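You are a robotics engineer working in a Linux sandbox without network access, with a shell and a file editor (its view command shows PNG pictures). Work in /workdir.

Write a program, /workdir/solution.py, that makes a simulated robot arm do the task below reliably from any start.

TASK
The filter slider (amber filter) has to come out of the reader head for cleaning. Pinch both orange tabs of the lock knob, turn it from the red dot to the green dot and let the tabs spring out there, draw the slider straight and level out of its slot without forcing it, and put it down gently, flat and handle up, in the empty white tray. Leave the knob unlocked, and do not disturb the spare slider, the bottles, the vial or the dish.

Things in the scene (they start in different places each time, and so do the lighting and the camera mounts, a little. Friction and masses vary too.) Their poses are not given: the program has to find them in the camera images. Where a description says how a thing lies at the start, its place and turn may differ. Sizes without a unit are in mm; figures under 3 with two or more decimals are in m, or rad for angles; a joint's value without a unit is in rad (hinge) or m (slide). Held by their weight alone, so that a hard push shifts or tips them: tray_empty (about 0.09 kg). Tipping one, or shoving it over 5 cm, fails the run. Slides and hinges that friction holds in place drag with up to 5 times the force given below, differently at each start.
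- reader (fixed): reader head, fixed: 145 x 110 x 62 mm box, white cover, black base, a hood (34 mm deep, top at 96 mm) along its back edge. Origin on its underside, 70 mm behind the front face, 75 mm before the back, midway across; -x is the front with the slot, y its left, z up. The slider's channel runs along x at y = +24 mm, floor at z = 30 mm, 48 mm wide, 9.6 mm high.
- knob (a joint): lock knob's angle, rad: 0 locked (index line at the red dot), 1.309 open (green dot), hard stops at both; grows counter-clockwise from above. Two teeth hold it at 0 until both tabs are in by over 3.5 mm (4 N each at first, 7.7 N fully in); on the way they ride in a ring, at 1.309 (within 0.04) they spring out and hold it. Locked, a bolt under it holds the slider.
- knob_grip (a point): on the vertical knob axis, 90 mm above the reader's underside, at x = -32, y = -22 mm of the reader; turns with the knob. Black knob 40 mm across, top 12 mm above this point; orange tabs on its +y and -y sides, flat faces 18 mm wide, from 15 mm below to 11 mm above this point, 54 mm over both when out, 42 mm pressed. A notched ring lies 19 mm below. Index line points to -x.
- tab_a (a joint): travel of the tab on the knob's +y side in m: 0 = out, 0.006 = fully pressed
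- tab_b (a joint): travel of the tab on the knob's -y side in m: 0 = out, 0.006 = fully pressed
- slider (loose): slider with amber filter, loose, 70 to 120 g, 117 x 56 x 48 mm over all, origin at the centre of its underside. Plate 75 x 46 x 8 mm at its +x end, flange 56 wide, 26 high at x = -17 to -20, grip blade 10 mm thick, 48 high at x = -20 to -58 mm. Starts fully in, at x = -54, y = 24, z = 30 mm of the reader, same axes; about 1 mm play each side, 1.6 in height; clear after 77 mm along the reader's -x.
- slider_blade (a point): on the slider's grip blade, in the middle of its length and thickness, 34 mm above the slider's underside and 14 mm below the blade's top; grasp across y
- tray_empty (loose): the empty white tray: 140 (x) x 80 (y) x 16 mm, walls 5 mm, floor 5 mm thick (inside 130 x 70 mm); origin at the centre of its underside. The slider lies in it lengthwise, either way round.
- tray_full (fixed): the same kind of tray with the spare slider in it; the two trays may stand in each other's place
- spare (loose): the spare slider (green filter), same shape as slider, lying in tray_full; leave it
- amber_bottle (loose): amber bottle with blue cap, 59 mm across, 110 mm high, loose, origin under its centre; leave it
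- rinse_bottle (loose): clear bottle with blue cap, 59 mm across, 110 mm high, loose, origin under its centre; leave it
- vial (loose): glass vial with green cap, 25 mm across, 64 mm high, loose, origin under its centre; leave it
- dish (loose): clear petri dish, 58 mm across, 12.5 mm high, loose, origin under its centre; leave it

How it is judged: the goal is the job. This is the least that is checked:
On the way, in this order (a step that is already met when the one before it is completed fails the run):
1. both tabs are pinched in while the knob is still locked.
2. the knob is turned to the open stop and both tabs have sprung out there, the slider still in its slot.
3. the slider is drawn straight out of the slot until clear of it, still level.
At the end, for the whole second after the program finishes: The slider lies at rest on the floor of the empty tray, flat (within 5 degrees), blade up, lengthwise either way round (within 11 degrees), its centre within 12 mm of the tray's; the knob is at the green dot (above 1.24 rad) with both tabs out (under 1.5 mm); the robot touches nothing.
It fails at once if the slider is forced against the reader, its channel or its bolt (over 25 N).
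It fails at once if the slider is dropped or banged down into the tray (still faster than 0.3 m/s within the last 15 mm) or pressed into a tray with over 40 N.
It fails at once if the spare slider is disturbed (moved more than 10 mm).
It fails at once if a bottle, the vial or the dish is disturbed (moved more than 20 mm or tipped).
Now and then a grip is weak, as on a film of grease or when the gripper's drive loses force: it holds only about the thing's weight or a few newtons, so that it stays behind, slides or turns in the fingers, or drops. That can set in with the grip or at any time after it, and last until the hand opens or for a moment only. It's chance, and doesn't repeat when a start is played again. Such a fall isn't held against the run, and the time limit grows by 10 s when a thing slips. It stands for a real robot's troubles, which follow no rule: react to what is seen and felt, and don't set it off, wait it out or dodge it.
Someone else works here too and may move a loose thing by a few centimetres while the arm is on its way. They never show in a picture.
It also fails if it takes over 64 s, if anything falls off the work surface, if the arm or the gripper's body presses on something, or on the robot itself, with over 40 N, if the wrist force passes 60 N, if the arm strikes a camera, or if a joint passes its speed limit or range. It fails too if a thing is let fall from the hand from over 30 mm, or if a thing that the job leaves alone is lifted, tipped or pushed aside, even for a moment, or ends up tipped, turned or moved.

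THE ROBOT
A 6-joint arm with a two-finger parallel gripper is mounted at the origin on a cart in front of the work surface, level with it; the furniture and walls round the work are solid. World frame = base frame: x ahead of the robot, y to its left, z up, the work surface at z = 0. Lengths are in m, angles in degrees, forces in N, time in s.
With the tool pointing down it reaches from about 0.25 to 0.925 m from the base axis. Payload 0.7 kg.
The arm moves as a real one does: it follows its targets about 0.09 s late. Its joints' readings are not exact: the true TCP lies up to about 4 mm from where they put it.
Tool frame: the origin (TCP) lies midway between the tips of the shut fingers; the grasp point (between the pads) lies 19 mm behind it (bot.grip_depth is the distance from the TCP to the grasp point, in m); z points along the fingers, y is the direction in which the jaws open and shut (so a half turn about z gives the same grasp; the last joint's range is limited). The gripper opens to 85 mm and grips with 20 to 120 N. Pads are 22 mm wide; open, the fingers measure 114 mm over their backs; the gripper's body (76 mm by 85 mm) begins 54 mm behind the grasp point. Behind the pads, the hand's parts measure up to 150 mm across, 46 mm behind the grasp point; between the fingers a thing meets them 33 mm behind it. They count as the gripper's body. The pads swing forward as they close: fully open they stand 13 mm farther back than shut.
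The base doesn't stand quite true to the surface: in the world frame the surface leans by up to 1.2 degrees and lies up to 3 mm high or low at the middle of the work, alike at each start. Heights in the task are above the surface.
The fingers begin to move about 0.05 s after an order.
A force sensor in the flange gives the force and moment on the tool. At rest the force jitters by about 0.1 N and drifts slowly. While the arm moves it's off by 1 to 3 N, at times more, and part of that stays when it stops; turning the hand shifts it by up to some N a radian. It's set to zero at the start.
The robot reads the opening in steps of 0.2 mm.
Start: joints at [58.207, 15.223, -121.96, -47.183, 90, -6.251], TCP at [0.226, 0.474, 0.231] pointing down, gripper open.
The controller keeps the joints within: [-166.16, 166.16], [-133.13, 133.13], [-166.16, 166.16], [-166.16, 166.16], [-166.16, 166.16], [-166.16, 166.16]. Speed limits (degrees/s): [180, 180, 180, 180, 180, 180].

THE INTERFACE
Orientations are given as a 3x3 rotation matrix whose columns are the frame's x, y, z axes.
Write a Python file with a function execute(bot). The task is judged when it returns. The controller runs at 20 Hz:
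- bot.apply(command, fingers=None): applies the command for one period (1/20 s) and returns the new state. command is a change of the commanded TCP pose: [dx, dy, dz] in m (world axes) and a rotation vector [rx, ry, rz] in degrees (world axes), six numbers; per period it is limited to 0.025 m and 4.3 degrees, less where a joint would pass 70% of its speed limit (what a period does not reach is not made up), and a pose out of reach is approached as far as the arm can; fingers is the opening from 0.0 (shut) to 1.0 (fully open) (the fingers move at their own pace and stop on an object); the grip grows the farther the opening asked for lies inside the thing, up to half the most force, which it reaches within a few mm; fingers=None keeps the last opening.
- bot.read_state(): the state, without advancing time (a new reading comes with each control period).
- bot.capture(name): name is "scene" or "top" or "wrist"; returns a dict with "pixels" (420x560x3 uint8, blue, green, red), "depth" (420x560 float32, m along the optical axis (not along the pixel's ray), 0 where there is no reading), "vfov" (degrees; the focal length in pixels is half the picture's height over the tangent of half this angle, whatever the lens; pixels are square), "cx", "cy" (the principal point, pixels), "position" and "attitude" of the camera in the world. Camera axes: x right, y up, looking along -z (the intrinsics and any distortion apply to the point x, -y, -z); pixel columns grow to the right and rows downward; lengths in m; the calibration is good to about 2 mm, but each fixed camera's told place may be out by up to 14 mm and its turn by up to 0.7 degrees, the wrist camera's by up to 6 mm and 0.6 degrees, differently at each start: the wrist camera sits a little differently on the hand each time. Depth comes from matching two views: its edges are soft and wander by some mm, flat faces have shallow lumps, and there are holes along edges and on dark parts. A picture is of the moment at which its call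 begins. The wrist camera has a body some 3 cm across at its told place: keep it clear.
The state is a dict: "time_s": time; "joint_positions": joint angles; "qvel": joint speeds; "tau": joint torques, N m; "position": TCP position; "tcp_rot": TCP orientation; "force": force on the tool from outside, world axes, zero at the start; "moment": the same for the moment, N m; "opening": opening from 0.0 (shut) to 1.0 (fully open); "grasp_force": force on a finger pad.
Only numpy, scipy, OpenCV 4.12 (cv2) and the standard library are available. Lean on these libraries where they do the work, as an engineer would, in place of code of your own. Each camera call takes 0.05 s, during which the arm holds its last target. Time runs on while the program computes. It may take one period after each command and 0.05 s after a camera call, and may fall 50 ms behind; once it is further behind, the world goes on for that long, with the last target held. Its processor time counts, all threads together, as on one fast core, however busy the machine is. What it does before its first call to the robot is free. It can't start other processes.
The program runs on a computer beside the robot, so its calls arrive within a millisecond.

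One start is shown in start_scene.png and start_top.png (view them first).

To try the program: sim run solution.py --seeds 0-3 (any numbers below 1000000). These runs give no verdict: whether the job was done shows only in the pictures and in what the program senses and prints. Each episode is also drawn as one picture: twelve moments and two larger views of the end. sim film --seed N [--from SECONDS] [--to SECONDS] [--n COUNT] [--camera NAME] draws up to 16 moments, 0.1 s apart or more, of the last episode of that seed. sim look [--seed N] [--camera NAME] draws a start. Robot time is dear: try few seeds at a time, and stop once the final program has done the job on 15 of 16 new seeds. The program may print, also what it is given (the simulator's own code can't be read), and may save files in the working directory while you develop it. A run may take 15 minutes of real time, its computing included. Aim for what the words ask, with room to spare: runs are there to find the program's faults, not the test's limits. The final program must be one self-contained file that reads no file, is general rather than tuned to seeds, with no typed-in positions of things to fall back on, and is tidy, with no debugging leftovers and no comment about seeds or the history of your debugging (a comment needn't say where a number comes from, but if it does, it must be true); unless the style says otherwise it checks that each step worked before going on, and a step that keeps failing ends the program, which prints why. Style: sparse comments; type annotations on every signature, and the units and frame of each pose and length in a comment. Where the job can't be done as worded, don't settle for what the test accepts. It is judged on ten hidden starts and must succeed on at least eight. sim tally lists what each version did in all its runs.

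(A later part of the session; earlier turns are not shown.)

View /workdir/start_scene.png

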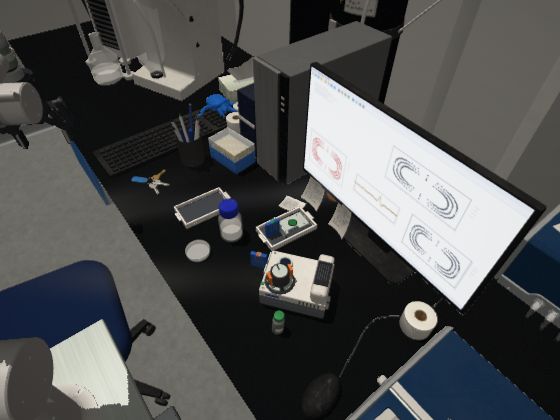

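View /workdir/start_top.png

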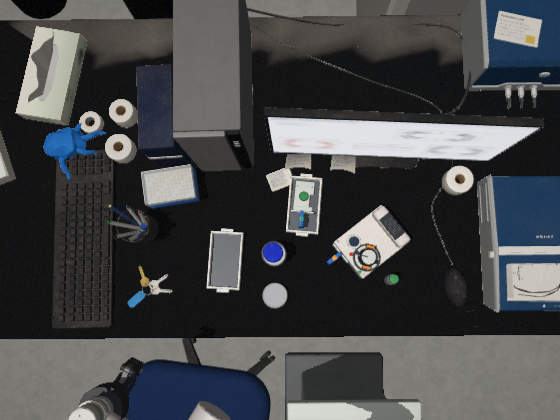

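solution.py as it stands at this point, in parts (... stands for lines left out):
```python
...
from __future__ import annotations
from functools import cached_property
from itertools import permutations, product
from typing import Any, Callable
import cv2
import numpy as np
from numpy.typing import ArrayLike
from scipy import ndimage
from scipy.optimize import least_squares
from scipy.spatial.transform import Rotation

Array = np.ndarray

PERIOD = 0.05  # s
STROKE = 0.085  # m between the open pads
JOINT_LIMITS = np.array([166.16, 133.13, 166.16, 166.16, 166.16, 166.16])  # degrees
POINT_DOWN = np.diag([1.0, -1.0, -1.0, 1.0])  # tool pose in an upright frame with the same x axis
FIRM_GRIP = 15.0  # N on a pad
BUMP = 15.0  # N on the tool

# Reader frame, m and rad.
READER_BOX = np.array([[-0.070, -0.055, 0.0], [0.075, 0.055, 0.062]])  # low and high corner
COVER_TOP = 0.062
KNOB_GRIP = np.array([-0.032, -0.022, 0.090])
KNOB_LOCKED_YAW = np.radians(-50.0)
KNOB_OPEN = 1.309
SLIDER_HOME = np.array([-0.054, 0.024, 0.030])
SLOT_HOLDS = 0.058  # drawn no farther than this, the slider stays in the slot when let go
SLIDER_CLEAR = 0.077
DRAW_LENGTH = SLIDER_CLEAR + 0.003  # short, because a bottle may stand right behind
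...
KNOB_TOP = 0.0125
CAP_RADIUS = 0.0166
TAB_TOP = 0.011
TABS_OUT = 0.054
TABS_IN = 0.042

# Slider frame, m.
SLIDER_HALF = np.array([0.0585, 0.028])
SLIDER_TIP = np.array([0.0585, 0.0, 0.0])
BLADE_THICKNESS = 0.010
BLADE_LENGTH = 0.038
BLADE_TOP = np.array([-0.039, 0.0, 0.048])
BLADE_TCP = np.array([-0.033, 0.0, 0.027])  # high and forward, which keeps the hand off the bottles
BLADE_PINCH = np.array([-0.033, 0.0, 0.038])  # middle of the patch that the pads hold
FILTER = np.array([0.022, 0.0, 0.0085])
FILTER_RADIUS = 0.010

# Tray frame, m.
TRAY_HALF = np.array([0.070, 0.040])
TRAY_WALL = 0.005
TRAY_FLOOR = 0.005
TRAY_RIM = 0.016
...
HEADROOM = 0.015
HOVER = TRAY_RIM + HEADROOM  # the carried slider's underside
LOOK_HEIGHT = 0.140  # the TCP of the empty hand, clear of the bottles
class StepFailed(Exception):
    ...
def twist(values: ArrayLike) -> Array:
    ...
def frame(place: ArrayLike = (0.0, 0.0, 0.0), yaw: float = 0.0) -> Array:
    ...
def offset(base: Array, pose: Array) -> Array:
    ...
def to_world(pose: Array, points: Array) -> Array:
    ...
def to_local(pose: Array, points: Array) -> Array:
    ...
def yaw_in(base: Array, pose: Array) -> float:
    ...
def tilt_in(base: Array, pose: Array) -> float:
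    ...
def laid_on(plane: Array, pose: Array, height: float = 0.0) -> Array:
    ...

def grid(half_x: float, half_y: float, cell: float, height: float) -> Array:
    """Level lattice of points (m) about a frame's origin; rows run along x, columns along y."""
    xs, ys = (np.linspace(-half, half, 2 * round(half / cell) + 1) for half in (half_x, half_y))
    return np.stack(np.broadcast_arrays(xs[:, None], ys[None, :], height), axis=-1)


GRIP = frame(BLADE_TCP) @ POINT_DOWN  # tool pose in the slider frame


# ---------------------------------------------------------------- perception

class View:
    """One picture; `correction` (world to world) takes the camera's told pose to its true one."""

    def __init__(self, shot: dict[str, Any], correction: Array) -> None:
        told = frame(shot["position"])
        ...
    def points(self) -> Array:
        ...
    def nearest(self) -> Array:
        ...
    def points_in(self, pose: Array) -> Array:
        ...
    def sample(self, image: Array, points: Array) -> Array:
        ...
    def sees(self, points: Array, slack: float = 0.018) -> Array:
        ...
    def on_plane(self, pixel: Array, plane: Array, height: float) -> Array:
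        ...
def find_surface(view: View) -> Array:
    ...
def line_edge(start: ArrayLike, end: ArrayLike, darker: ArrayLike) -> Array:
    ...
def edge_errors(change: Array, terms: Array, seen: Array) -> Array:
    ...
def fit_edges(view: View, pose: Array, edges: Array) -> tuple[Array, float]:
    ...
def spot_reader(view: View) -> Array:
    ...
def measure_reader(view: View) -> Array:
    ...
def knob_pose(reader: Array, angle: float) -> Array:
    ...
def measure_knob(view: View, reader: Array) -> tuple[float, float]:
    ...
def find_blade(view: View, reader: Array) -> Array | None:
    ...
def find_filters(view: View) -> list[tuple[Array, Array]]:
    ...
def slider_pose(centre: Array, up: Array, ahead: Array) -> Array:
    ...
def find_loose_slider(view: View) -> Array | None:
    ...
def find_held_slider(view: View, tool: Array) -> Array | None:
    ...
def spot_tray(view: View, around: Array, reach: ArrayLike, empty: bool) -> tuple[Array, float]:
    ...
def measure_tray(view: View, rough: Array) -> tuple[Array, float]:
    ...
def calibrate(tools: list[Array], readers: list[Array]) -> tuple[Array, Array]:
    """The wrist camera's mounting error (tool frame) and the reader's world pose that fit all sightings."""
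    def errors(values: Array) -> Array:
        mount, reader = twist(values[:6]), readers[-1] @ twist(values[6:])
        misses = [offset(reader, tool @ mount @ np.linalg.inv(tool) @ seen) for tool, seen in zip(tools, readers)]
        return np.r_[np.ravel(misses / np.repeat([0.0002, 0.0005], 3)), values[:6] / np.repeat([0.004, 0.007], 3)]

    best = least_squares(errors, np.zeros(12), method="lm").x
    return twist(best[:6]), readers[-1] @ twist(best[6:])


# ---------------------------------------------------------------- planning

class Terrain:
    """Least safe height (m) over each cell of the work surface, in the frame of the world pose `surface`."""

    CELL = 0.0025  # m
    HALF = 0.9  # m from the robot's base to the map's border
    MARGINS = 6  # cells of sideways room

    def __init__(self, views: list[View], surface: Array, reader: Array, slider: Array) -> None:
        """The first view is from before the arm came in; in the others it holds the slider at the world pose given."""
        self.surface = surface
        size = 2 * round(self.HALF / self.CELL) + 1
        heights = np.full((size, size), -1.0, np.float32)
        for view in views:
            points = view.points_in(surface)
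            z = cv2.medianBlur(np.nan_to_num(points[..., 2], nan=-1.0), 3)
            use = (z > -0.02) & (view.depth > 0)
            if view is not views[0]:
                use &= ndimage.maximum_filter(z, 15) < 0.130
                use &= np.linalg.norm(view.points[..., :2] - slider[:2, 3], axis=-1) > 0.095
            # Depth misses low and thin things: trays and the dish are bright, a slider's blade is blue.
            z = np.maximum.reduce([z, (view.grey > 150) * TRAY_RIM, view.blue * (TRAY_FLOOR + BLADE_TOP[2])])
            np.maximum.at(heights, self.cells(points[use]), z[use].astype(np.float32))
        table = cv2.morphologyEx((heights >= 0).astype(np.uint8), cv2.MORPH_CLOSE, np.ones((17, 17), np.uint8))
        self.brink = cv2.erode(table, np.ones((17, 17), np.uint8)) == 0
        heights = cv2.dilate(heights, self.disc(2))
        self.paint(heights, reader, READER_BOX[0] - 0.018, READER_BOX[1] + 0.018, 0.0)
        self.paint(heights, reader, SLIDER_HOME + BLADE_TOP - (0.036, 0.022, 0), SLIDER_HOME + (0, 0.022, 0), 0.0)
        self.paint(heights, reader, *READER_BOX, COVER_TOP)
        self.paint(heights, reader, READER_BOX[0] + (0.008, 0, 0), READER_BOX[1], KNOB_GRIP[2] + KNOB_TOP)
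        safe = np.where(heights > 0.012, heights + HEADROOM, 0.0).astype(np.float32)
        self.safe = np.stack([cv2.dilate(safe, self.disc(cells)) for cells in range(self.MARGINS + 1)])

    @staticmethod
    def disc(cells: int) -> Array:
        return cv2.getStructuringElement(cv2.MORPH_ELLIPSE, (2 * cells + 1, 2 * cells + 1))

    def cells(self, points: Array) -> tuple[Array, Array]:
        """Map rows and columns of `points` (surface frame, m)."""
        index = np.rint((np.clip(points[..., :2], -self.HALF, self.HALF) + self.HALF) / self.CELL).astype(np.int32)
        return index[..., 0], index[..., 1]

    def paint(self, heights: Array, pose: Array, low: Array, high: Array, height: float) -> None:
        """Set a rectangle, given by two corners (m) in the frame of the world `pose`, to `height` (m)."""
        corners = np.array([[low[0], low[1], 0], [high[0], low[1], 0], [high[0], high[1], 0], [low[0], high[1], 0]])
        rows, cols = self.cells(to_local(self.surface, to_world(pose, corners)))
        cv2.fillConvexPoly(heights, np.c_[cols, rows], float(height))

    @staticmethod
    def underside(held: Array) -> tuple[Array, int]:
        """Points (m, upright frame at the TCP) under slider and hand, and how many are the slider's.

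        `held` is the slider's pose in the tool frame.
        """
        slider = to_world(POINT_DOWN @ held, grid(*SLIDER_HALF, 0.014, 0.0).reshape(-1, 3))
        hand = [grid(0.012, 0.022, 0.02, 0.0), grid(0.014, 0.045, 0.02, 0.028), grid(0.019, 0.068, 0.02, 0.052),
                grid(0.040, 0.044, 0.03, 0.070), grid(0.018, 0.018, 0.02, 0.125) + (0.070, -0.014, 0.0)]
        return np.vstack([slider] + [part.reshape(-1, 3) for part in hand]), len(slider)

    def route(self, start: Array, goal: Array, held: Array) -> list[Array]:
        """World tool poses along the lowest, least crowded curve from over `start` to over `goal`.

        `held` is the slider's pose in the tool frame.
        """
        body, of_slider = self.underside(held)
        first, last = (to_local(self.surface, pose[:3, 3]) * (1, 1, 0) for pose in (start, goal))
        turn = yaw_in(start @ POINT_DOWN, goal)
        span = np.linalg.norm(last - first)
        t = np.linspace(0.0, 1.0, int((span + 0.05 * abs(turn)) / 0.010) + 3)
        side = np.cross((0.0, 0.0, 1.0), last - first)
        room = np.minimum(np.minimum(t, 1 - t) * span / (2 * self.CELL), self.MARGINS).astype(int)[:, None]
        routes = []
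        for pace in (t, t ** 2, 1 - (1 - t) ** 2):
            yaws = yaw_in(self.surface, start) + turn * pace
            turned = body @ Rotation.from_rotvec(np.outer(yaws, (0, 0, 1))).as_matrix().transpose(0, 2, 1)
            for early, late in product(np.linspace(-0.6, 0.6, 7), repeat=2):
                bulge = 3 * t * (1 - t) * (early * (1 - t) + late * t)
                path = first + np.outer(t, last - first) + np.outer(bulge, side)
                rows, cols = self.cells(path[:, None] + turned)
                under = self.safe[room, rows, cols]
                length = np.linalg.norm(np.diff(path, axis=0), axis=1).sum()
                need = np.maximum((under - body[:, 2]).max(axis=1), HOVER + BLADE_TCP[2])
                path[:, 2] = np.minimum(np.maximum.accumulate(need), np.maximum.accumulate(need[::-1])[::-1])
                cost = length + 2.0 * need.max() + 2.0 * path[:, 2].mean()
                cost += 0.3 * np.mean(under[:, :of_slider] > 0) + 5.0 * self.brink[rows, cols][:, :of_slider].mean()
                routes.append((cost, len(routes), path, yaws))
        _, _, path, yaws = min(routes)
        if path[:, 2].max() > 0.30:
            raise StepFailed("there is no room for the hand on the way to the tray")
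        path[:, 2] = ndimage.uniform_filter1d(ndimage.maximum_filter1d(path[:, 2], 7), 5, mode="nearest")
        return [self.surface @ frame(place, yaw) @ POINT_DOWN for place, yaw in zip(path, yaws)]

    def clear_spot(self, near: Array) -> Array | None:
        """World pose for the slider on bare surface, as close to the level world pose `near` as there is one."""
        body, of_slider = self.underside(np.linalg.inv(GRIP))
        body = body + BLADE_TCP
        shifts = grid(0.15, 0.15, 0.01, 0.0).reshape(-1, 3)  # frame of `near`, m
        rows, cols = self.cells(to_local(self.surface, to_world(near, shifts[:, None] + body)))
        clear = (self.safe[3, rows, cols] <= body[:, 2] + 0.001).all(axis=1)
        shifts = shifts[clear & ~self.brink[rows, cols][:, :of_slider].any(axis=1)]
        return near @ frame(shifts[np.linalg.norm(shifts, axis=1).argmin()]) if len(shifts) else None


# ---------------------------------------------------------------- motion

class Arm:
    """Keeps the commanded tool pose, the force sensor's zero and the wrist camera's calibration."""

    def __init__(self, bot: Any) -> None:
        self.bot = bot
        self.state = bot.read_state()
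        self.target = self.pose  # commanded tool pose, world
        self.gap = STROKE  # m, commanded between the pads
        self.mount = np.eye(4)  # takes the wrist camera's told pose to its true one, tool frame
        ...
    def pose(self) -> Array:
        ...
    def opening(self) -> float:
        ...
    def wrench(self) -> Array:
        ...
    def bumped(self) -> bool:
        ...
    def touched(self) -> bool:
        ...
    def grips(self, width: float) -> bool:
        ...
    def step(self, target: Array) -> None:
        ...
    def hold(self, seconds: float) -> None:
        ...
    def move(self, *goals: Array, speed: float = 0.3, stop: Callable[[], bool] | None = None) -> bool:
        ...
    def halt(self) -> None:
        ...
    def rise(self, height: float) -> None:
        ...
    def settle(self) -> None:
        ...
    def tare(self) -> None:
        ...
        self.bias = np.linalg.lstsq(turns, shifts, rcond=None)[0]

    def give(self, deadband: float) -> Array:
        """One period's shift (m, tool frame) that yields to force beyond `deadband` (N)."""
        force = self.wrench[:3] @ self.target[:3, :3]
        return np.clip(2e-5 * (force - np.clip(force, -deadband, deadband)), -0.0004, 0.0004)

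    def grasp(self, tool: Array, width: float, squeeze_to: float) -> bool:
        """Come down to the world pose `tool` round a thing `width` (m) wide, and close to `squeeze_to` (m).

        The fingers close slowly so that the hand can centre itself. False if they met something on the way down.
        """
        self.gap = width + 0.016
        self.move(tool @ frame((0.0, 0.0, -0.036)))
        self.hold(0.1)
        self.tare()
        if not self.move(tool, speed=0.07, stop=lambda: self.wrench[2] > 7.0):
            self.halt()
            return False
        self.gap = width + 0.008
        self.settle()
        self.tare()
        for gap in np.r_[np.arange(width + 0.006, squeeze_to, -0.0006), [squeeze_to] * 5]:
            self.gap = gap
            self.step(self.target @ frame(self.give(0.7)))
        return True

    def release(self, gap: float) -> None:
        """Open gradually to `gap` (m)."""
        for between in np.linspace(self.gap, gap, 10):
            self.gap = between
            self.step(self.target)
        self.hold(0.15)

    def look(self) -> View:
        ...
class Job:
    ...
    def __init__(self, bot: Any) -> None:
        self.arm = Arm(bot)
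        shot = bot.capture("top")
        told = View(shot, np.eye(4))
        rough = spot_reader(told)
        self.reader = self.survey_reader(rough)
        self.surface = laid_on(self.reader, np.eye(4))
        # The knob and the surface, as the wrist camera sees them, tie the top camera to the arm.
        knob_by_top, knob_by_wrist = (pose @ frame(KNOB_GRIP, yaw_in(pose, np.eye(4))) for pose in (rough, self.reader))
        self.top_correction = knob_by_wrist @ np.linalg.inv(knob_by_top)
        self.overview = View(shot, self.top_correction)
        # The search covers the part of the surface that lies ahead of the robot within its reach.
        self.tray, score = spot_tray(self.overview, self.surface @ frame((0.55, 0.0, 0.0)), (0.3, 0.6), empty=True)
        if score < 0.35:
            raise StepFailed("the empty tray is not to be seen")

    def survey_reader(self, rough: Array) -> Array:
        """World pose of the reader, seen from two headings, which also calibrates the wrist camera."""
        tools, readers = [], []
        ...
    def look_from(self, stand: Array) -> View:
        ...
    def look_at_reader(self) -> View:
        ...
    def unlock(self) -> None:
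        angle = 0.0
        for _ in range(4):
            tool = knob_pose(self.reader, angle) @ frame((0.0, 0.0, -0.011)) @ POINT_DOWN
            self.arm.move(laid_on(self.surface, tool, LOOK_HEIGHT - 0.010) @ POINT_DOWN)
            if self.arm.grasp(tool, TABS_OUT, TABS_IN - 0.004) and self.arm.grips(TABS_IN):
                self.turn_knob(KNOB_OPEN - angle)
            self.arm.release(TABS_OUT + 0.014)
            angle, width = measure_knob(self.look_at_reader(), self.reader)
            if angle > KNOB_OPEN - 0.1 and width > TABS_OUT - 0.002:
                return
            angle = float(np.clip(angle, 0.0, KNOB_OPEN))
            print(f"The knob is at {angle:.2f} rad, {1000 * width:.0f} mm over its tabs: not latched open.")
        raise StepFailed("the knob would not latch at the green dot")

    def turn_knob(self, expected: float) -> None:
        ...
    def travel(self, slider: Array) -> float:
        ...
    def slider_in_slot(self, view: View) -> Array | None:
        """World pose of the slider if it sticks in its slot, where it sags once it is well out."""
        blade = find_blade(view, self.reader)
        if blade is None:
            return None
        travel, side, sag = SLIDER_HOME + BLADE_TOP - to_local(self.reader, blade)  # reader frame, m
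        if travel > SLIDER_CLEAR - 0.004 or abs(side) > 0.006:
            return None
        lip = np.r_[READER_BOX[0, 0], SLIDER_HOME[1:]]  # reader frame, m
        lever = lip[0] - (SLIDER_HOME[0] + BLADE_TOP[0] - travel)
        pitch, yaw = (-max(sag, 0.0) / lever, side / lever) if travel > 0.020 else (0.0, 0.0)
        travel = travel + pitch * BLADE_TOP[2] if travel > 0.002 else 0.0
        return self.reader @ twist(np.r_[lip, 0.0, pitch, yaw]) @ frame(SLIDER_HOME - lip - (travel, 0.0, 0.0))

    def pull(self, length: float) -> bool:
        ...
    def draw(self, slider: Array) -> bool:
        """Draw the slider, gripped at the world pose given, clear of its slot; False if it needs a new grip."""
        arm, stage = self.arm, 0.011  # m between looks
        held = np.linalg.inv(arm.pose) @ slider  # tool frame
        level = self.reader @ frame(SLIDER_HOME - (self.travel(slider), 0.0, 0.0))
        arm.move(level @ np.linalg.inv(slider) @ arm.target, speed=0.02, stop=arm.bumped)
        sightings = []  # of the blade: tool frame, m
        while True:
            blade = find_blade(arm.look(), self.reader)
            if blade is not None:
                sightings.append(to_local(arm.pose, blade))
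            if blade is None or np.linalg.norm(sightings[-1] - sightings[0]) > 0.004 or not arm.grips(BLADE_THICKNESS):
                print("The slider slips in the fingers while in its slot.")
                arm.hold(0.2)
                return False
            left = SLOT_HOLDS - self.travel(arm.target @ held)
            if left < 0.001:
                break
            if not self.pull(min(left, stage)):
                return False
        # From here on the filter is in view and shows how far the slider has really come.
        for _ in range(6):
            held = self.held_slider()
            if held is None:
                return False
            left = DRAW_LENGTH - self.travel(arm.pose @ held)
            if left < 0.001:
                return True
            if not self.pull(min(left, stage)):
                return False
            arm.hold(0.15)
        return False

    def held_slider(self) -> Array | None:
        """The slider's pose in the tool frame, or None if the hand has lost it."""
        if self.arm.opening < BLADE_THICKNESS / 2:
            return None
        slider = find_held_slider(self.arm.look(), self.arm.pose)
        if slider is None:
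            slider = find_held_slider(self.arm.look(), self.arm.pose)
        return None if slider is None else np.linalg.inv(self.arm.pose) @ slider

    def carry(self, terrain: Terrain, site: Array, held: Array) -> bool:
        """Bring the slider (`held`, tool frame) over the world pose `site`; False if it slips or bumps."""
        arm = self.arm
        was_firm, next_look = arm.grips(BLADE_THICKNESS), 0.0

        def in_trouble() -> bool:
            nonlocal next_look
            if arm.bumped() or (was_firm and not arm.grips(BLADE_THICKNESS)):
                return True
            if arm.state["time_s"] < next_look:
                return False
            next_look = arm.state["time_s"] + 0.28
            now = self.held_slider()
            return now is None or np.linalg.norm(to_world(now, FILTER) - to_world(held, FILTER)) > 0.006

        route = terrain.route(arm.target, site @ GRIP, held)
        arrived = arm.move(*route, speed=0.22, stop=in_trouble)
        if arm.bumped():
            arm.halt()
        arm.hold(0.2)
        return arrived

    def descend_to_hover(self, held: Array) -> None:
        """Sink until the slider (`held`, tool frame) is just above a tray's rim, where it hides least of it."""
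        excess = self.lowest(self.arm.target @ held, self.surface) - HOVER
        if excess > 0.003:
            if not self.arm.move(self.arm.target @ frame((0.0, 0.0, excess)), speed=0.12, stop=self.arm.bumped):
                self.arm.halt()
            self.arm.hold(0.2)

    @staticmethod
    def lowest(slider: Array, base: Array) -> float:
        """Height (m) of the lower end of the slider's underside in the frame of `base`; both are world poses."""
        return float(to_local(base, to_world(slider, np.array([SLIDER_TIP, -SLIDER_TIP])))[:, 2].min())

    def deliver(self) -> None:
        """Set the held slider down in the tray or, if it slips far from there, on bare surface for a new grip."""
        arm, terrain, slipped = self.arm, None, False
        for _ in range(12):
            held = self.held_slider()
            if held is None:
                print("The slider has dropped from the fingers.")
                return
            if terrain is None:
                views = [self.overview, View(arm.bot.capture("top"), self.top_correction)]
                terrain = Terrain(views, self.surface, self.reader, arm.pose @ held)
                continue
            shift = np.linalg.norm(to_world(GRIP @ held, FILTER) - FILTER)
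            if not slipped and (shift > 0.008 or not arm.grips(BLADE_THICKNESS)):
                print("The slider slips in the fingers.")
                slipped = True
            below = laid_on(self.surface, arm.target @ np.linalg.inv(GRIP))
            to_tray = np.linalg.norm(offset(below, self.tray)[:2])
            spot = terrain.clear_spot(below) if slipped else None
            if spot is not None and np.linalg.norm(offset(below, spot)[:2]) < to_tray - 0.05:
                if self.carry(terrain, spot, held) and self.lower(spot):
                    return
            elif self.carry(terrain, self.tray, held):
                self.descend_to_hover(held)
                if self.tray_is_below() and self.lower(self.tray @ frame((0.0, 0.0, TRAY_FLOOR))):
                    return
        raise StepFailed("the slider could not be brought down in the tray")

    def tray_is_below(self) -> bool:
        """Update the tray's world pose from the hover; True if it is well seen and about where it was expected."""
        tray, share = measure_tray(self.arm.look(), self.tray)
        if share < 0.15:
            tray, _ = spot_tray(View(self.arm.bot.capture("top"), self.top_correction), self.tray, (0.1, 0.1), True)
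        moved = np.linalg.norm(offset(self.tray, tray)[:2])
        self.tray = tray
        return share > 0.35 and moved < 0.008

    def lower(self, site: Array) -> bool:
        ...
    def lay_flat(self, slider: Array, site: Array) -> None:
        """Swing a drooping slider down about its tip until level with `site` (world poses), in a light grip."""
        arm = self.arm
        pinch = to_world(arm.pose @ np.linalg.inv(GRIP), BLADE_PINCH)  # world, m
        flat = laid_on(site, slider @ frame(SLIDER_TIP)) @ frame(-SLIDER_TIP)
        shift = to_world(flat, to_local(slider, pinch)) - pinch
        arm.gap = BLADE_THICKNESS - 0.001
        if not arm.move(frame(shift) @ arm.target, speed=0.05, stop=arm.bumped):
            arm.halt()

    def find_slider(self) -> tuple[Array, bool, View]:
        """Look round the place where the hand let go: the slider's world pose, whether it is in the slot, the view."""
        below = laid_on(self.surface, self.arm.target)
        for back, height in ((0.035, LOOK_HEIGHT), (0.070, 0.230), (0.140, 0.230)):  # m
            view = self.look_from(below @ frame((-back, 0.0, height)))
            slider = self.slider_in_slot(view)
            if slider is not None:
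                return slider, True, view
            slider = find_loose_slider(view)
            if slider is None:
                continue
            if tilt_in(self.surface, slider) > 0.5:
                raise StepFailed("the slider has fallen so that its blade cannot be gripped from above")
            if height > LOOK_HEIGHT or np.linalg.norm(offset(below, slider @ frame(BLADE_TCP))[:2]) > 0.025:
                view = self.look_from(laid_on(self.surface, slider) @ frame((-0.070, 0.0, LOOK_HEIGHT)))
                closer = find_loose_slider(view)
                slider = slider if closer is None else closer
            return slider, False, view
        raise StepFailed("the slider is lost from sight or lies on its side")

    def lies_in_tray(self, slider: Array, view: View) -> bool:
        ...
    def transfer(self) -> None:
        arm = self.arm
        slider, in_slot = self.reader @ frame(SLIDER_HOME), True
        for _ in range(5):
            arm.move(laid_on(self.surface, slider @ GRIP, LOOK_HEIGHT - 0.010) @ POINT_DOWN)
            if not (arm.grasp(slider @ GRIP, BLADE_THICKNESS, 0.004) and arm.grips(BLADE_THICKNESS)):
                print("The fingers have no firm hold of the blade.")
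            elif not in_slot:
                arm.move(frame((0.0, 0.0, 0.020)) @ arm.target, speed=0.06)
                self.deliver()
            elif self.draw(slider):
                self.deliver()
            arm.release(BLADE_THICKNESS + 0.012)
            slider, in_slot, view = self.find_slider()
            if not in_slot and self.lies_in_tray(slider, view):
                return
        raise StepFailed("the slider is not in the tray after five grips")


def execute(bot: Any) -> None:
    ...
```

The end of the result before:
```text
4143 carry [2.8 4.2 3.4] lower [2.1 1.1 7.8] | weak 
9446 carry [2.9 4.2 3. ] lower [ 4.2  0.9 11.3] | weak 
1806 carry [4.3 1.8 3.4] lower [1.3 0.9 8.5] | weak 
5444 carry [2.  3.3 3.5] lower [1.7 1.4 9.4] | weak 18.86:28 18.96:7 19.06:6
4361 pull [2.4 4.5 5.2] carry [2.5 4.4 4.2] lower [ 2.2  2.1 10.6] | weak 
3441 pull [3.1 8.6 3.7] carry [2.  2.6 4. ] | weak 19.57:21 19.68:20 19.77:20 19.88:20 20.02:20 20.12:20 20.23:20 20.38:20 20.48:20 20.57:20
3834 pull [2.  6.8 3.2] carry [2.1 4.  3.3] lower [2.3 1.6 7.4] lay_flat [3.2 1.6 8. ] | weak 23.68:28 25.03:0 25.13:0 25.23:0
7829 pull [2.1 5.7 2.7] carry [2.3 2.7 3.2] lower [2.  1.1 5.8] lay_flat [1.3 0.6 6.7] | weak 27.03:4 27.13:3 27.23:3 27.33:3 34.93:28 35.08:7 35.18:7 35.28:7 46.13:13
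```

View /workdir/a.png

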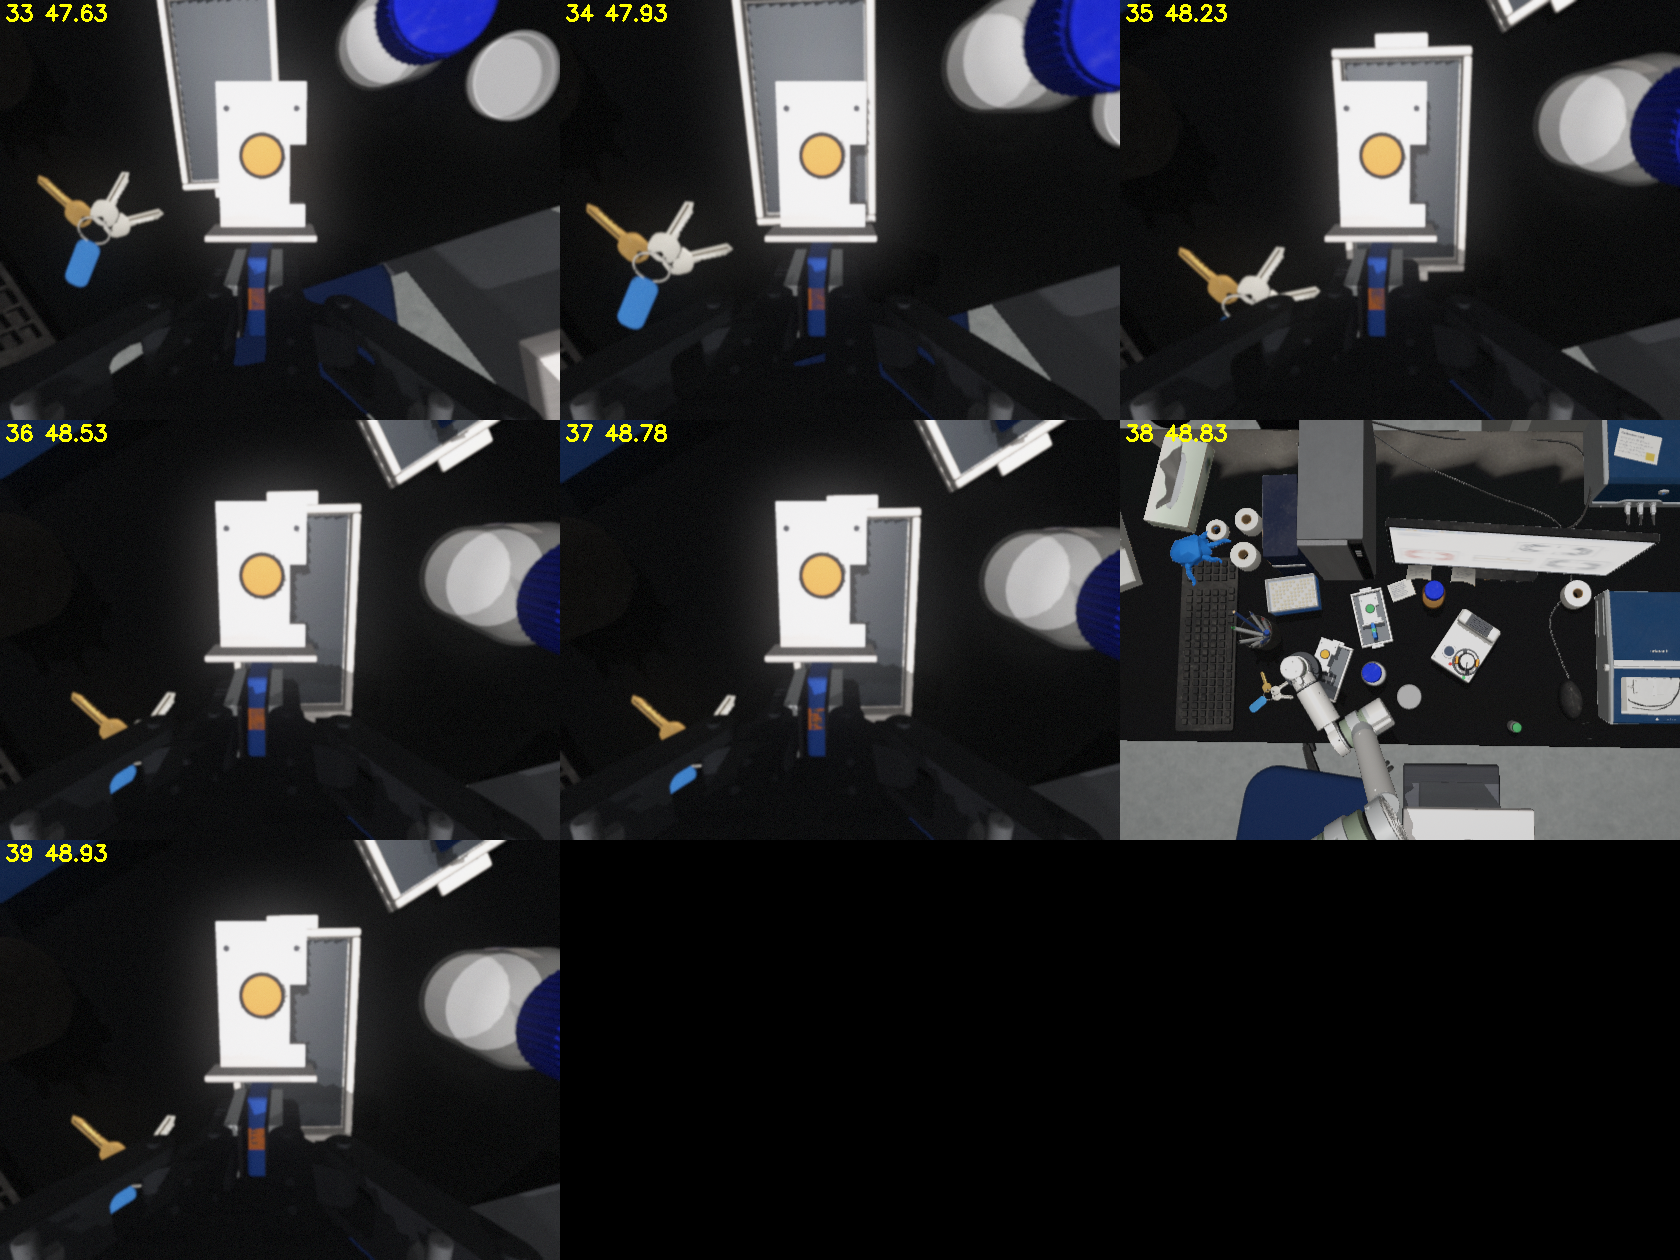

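```bash
cd /workdir; python3 - <<'E'
s=open('solution.py').read()
def rep(a,b):
    global s
    assert s.count(a)==1,(s.count(a),a); s=s.replace(a,b)
def cut(a,b,new):
    global s
    i=s.index(a);j=s.index(b,i);s=s[:i]+new+s[j:]
rep("FIRM_GRIP = 15.0","FIRM_GRIP = 28.0")
cut("BLADE_TCP =","FILTER =","""DEEP_GRIP = np.array([-0.036, 0.0, 0.017])  # TCP for the surest hold
HIGH_GRIP = np.array([-0.034, 0.0, 0.027])  # TCP that keeps the hand farther from a bottle
""")
rep('''

GRIP = frame(BLADE_TCP) @ POINT_DOWN  # tool pose in the slider frame
''','')
cut("    def __init__(self, views","        self.surface = surface",'''    def __init__(self, views: list[View], surface: Array, reader: Array, slider: Array) -> None:
        """The first view is from before the arm came in; later ones omit the arm and the slider (world poses)."""
''')
cut("    @staticmethod\n    def underside","# ------",'''    @staticmethod
    def hand() -> Array:
        """Points (m, upright frame at the TCP) under the pads, the finger links, the body and the camera."""
        parts = [grid(0.012, 0.022, 0.02, 0.0), grid(0.014, 0.045, 0.02, 0.028), grid(0.019, 0.068, 0.02, 0.052),
                 grid(0.040, 0.044, 0.04, 0.070), grid(0.018, 0.018, 0.02, 0.125) + (0.070, -0.014, 0.0)]
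        return np.vstack([part.reshape(-1, 3) for part in parts])

    def has_room(self, sliders: list[Array], grip: Array) -> bool:
        """Whether no tall thing is close to the hand that holds `grip` (slider frame, m) at these world poses."""
        body = self.hand() + grip
        points = to_local(self.surface, np.vstack([to_world(slider, body) for slider in sliders]))
        under = self.safe[-1][self.cells(points)]
        return not np.any((under > 0.095) & (under > points[:, 2]))

    def route(self, start: Array, goal: Array, helds: list[Array], cruise: float) -> list[Array]:
        """World tool poses along a low, uncrowded curve from over `start` to over `goal` (world tool poses).

        `helds` are the poses the slider may take in the tool frame, its present one first.
        `cruise` is the TCP's least height (m) above the surface.
        """
        sole = grid(*SLIDER_HALF, 0.016, 0.0).reshape(-1, 3)
        body = np.vstack([to_world(POINT_DOWN @ held, sole) for held in helds] + [self.hand()]).astype(np.float32)
        cruise = max(cruise, -body[:len(sole), 2].min())
        first, last = (to_local(self.surface, pose[:3, 3]) * (1, 1, 0) for pose in (start, goal))
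        turn, span = yaw_in(start @ POINT_DOWN, goal), np.linalg.norm(last - first)
        t = np.linspace(0.0, 1.0, int((span + 0.05 * abs(turn)) / 0.008) + 3)
        side = np.cross((0.0, 0.0, 1.0), last - first)
        room = np.minimum(np.minimum(t, 1 - t) * span / (2 * self.CELL), self.MARGINS).astype(int)[:, None]
        hurried = len(helds) > 1 or span < 0.06
        routes = []
        for swing in (0.0,) if hurried else (0.0, -0.4, 0.4, -0.9):  # rad off the even turn, midway
            yaws = yaw_in(self.surface, start) + turn * t + swing * np.sin(np.pi * t) ** 2
            turned = body @ Rotation.from_rotvec(np.outer(yaws, (0, 0, 1))).as_matrix().transpose(0, 2, 1)
            for early, late in product((-0.4, 0.0, 0.4) if hurried else np.linspace(-0.75, 0.75, 7), repeat=2):
                bulge = 3 * t * (1 - t) * (early * (1 - t) + late * t)
                path = first + np.outer(t, last - first) + np.outer(bulge, side)
                rows, cols = self.cells(path[:, None] + turned)
                under = self.safe[room, rows, cols]
                length = np.linalg.norm(np.diff(path, axis=0), axis=1).sum() + 0.05 * abs(swing)
                need = np.max(under - body[:, 2], axis=1, where=under > 0, initial=cruise)
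                path[:, 2] = np.minimum(np.maximum.accumulate(need), np.maximum.accumulate(need[::-1])[::-1])
                cost = length + 3.0 * (need.max() + path[:, 2].mean()) + 0.5 * np.mean(under[:, :len(sole)] > 0)
                cost += 5.0 * self.brink[rows[:, len(sole) // 2], cols[:, len(sole) // 2]].mean()
                routes.append((cost, len(routes), path, yaws))
        _, _, path, yaws = min(routes)
        if path[:, 2].max() > 0.30:
            raise StepFailed("there is no room for the hand on the way to the tray")
        path[:, 2] = ndimage.uniform_filter1d(ndimage.maximum_filter1d(path[:, 2], 7), 5, mode="nearest")
        return [self.surface @ frame(place, yaw) @ POINT_DOWN for place, yaw in zip(path, yaws)]

    def clear_spot(self, near: Array) -> Array | None:
        """World pose for the slider on bare surface, as close to the level world pose `near` as there is one."""
        body = np.vstack([np.zeros(3), grid(*SLIDER_HALF, 0.014, 0.0).reshape(-1, 3), self.hand() + DEEP_GRIP])
        shifts = grid(0.15, 0.15, 0.01, 0.0).reshape(-1, 3)  # frame of `near`, m
        rows, cols = self.cells(to_local(self.surface, to_world(near, shifts[:, None] + body)))
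        clear = (self.safe[3, rows, cols] <= body[:, 2] + 0.001).all(axis=1)
        shifts = shifts[clear & ~self.brink[rows[:, 0], cols[:, 0]]]
        return near @ frame(shifts[np.linalg.norm(shifts, axis=1).argmin()]) if len(shifts) else None


''')
rep("cv2.erode(table, np.ones((17, 17), np.uint8)) == 0","cv2.erode(table, np.ones((29, 29), np.uint8)) == 0  # off the surface or near its edge")
cut("    def grasp(","    def release",'''    def grasp(self, tool: Array, width: float, held_width: float, lead: float = 0.0) -> bool:
        """Come down to the world pose `tool` round a thing `width` (m) wide; True if it is gripped at `held_width`.

        The last `lead` (m) is made along the tool's -x, which takes up the joints' friction for a pull that way.
        """
        self.gap = width + 0.016
        above = tool @ frame((lead, 0.0, -0.045))
        self.move(frame((0.0, 0.0, max(self.target[2, 3] - 0.010 - above[2, 3], 0.0))) @ above, above)
        self.tare()
        if not self.move(tool @ frame((lead, 0.0, 0.0)), speed=0.08, stop=lambda: self.wrench[2] > 8.0):
            self.halt()
            return False
        self.gap = width + 0.008
        self.move(tool)
        self.settle()
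        for _ in range(2):
            self.tare()
            for gap in np.r_[np.arange(width + 0.005, held_width - 0.005, -0.0006), [held_width - 0.005] * 4]:
                self.gap = gap
                self.step(self.target @ frame(self.give(0.7)))
            if self.grips(held_width):
                return True
            print("The fingers have no firm hold.")
            self.release(width + 0.010)
        return False

''')
rep('''            self.arm.move(laid_on(self.surface, tool, LOOK_HEIGHT - 0.010) @ POINT_DOWN)
            if self.arm.grasp(tool, TABS_OUT, TABS_IN - 0.004) and self.arm.grips(TABS_IN):''','''            if self.arm.grasp(tool, TABS_OUT, TABS_IN):''')
rep("if angle > KNOB_OPEN - 0.1 and width > TABS_OUT - 0.002:","if angle > KNOB_OPEN - 0.2 and width > TABS_OUT - 0.002:  # the tabs come out only at a stop")
rep('''            raise StepFailed("the empty tray is not to be seen")
''','''            raise StepFailed("the empty tray is not to be seen")
        drawn = [self.reader @ frame(SLIDER_HOME - (travel, 0.0, 0.0)) for travel in (0.045, DRAW_LENGTH)]
        roomy = Terrain([self.overview], self.surface, self.reader, drawn[0]).has_room([*drawn, self.tray], DEEP_GRIP)
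        self.grip = frame(DEEP_GRIP if roomy else HIGH_GRIP) @ POINT_DOWN  # tool pose in the slider frame
''')
rep("score < 0.35","score < 0.25")
rep('''        if travel > SLIDER_CLEAR - 0.004 or abs(side) > 0.006:
            return None
''','')
rep('''if travel > 0.002 else 0.0
''','''if travel > 0.002 else 0.0
        if travel > SLIDER_CLEAR - 0.002:
            return None
''')
cut("        # From here on the filter","    def held_slider",'''        return self.draw_clear(held, stage)

    def draw_clear(self, gripped: Array, stage: float) -> bool:
        """Finish the draw in stages (m), by sight of the filter; `gripped` is the slider's first pose, tool frame."""
        arm, levelled = self.arm, False
        for _ in range(7):
            held = self.held_slider()
            if held is None:
                return False
            slider = arm.pose @ held
            left, sags = DRAW_LENGTH - self.travel(slider), tilt_in(self.reader, slider) > 0.045
            out_of_slot = self.lowest(slider, self.reader) < SLIDER_HOME[2] - 0.003 and slider[2, 0] < -0.045
            if left < 0.001 or out_of_slot:
                return True
            stays_behind = self.travel(arm.pose @ gripped) - self.travel(slider) > 0.007
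            if left > 0.008 and (stays_behind or (sags and levelled) or not arm.grips(BLADE_THICKNESS)):
                print("The slider slips in the fingers at the mouth of its slot.")
                return False
            if left > 0.008 and sags:
                level = self.reader @ frame(SLIDER_HOME - (self.travel(slider), 0.0, 0.0))
                levelled = True
                arm.move(level @ np.linalg.inv(slider) @ arm.target, speed=0.02, stop=arm.bumped)
            elif not self.pull(min(left, stage)):
                return False
            arm.hold(0.15)
        return False

''')
cut("    def carry(","        def in_trouble",'''    def carry(self, terrain: Terrain, site: Array, held: Array, loose: bool) -> bool:
        """Bring the slider (`held`, tool frame) over the world pose `site`; False if it slips or bumps.

        A `loose` slider is given room to swing down, so that its slipping is no reason to stop again.
        """
        arm, next_look = self.arm, 0.0

''')
rep("if arm.bumped() or (was_firm and not arm.grips(BLADE_THICKNESS)):","if arm.bumped() or not (loose or arm.grips(BLADE_THICKNESS)):")
rep("return now is None or np.linalg.norm(to_world(now, FILTER) - to_world(held, FILTER)) > 0.006","return now is None or (not loose and np.linalg.norm(offset(held, now)[:3]) > 0.005)")
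cut("        route = terrain.route","    def descend_to_hover",'''        pinch = frame((0.0, 0.0, -self.pinch_depth))  # tool frame
        helds = [pinch @ twist((0, 0, 0, 0, -swing, 0)) @ np.linalg.inv(pinch) @ held
                 for swing in ((0.0, 0.35, 0.7) if loose else (0.0,))]
        route = terrain.route(arm.target, site @ self.grip, helds, HOVER + self.grip[2, 3])
        arrived = arm.move(*route, speed=0.22, stop=in_trouble)
        if arm.bumped():
            arm.halt()
        arm.hold(0.2 if arrived else 0.1)
        return arrived

    @property
    def pinch_depth(self) -> float:
        """How far (m) behind the TCP the middle of the patch lies that the pads hold."""
        return (BLADE_TOP[2] - self.grip[2, 3]) / 2

''')
cut("    def deliver(","    def tray_is_below",'''    def deliver(self) -> None:
        """Set the held slider down in the tray or, if it comes loose far from there, on bare surface."""
        arm, slips, before = self.arm, 0, np.linalg.inv(self.grip)
        views = [self.overview, View(arm.bot.capture("top"), self.top_correction)]
        terrain = Terrain(views, self.surface, self.reader, arm.pose @ before)
        for _ in range(10):
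            held = self.held_slider()
            if held is None:
                print("The slider has dropped from the fingers.")
                return
            if tilt_in(before, held) > 0.05 or np.linalg.norm(offset(before, held)[:3]) > 0.005:
                print("The slider has shifted in the fingers.")
                slips, before = slips + 1, held
            loose = slips > 1 or not arm.grips(BLADE_THICKNESS)
            below = laid_on(self.surface, arm.target @ np.linalg.inv(self.grip))
            to_tray = np.linalg.norm(offset(below, self.tray)[:2])
            spot = terrain.clear_spot(below) if loose or tilt_in(np.linalg.inv(self.grip), held) > 0.3 else None
            if spot is not None and np.linalg.norm(offset(below, spot)[:2]) < to_tray - 0.05:
                if self.carry(terrain, spot, held, loose) and self.lower(spot):
                    return
            elif self.carry(terrain, self.tray, held, loose):
                self.descend_to_hover()
                if self.tray_is_below() and self.lower(self.tray @ frame((0.0, 0.0, TRAY_FLOOR))):
                    return
        raise StepFailed("the slider could not be brought down in the tray")

''')
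cut("    def descend_to_hover","        if excess",'''    def descend_to_hover(self) -> None:
        """Sink until the slider is just above a tray's rim, where it hides least of it."""
        held = self.held_slider()
        excess = 0.0 if held is None else self.lowest(self.arm.target @ held, self.surface) - HOVER
''')
rep('''            tray, _ = spot_tray(View(self.arm.bot.capture("top"), self.top_correction), self.tray, (0.1, 0.1), True)
''','''            top = View(self.arm.bot.capture("top"), self.top_correction)
            from_above, score = spot_tray(top, self.tray, (0.06, 0.06), empty=False)
            tray = from_above if score > 0.1 else tray
''')
rep("pinch = to_world(arm.pose @ np.linalg.inv(GRIP), BLADE_PINCH)","pinch = to_world(arm.pose, np.array([0.0, 0.0, -self.pinch_depth]))")
rep("slider @ frame(BLADE_TCP))","slider @ self.grip)")
cut("        for _ in range(5):\n            arm.move(laid_on","            arm.release(BLADE",'''        for _ in range(6):
            if arm.grasp(slider @ self.grip, BLADE_THICKNESS, BLADE_THICKNESS, lead=0.0025 if in_slot else 0.0):
                if not in_slot:
                    arm.move(frame((0.0, 0.0, 0.020)) @ arm.target, speed=0.06)
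                if not in_slot or self.draw(slider):
                    self.deliver()
''')
rep("after five grips","after six tries")
open('solution.py','w').write(s)
E
grep -n "BLADE_TCP\|[ (]GRIP" solution.py
cat > t6.py <<'E'
from solution import *
import pickle,glob,time
cv2.setNumThreads(1);L=[]
for f in sorted(glob.glob('d/start*'))[:25]:
    d=pickle.load(open(f,'rb'))
    v=View(d['top'],np.eye(4));r=spot_reader(v);s=laid_on(r,np.eye(4));tr,sc=spot_tray(v,s@frame((.55,0,0)),(.3,.6),True)
    dr=[r@frame(SLIDER_HOME-(t,0,0)) for t in(.045,.08)]
    te=Terrain([v],s,r,dr[0]);ro=te.has_room([*dr,tr],DEEP_GRIP);G=frame(DEEP_GRIP if ro else HIGH_GRIP)@POINT_DOWN
    t=time.process_time()
    try:R=te.route(dr[1]@G,tr@G,[np.linalg.inv(G)],HOVER+G[2,3])
    except StepFailed as e: print(f,e);R=[dr[1]@G]
    t=time.process_time()-t
    z=max(to_local(s,p[:3,3])[2] for p in R)-G[2,3];cs=te.clear_spot(laid_on(s,dr[1]))
    print(f[7:-4],round(sc,2),ro,round(z,3),round(t,2),None if cs is None else np.linalg.norm(offset(dr[1],cs)[:2]).round(3))
    im=cv2.applyColorMap(np.clip(te.safe[0]/.16*255,0,255).astype('u1'),cv2.COLORMAP_TURBO);im[te.brink]//=2
    for p in R[::3]+R[-1:]:
        c=to_local(s,to_world(p@np.linalg.inv(G),np.array([[1,1,0],[1,-1,0],[-1,-1,0],[-1,1,0]])*[.0585,.028,0]));a,b=te.cells(c);cv2.polylines(im,[np.c_[b,a]],True,(255,255,255))
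    L.append(cv2.putText(cv2.resize(im[470:680,270:570][::-1,::-1],None,fx=1.25,fy=1.25),'%s %.3f'%(f[7:-4],z),(3,255),0,.5,(255,255,255)))
cv2.imwrite('a.png',np.vstack([np.hstack(L[i:i+5]) for i in range(0,25,5)]))
E
python3 t6.py
```

View /workdir/a.png

```text
0 0.81 True 0.068 0.04 0.01
1 0.66 True 0.034 0.04 0.041
2 0.66 False 0.052 0.03 0.014
3 0.69 True 0.031 0.02 0.124
4 0.61 True 0.034 0.03 0.01
5 0.63 True 0.031 0.0 0.061
_0915 0.69 False 0.118 0.03 0.061
_0947 0.62 True 0.073 0.04 0.01
_1474 0.88 True 0.035 0.02 0.161
_1806 0.75 False 0.123 0.02 0.122
_2836 0.53 True 0.035 0.03 0.022
_3310 0.61 False 0.041 0.02 None
_3441 0.62 False 0.128 0.02 0.041
_3499 0.69 False 0.077 0.03 None
_3834 0.5 True 0.032 0.02 0.122
_4150 0.51 False 0.055 0.02 0.12
_5444 0.88 True 0.121 0.04 0.022
_5560 0.57 False 0.032 0.02 0.152
_5888 0.65 False 0.09 0.04 0.045
_6802 0.64 True 0.031 0.03 0.01
_7650 0.71 False 0.109 0.03 0.13
_7829 0.69 True 0.085 0.03 0.058
_8120 0.82 True 0.068 0.04 0.054
_8420 0.6 True 0.031 0.02 0.01
_8670 0.73 True 0.079 0.03 0.091
```

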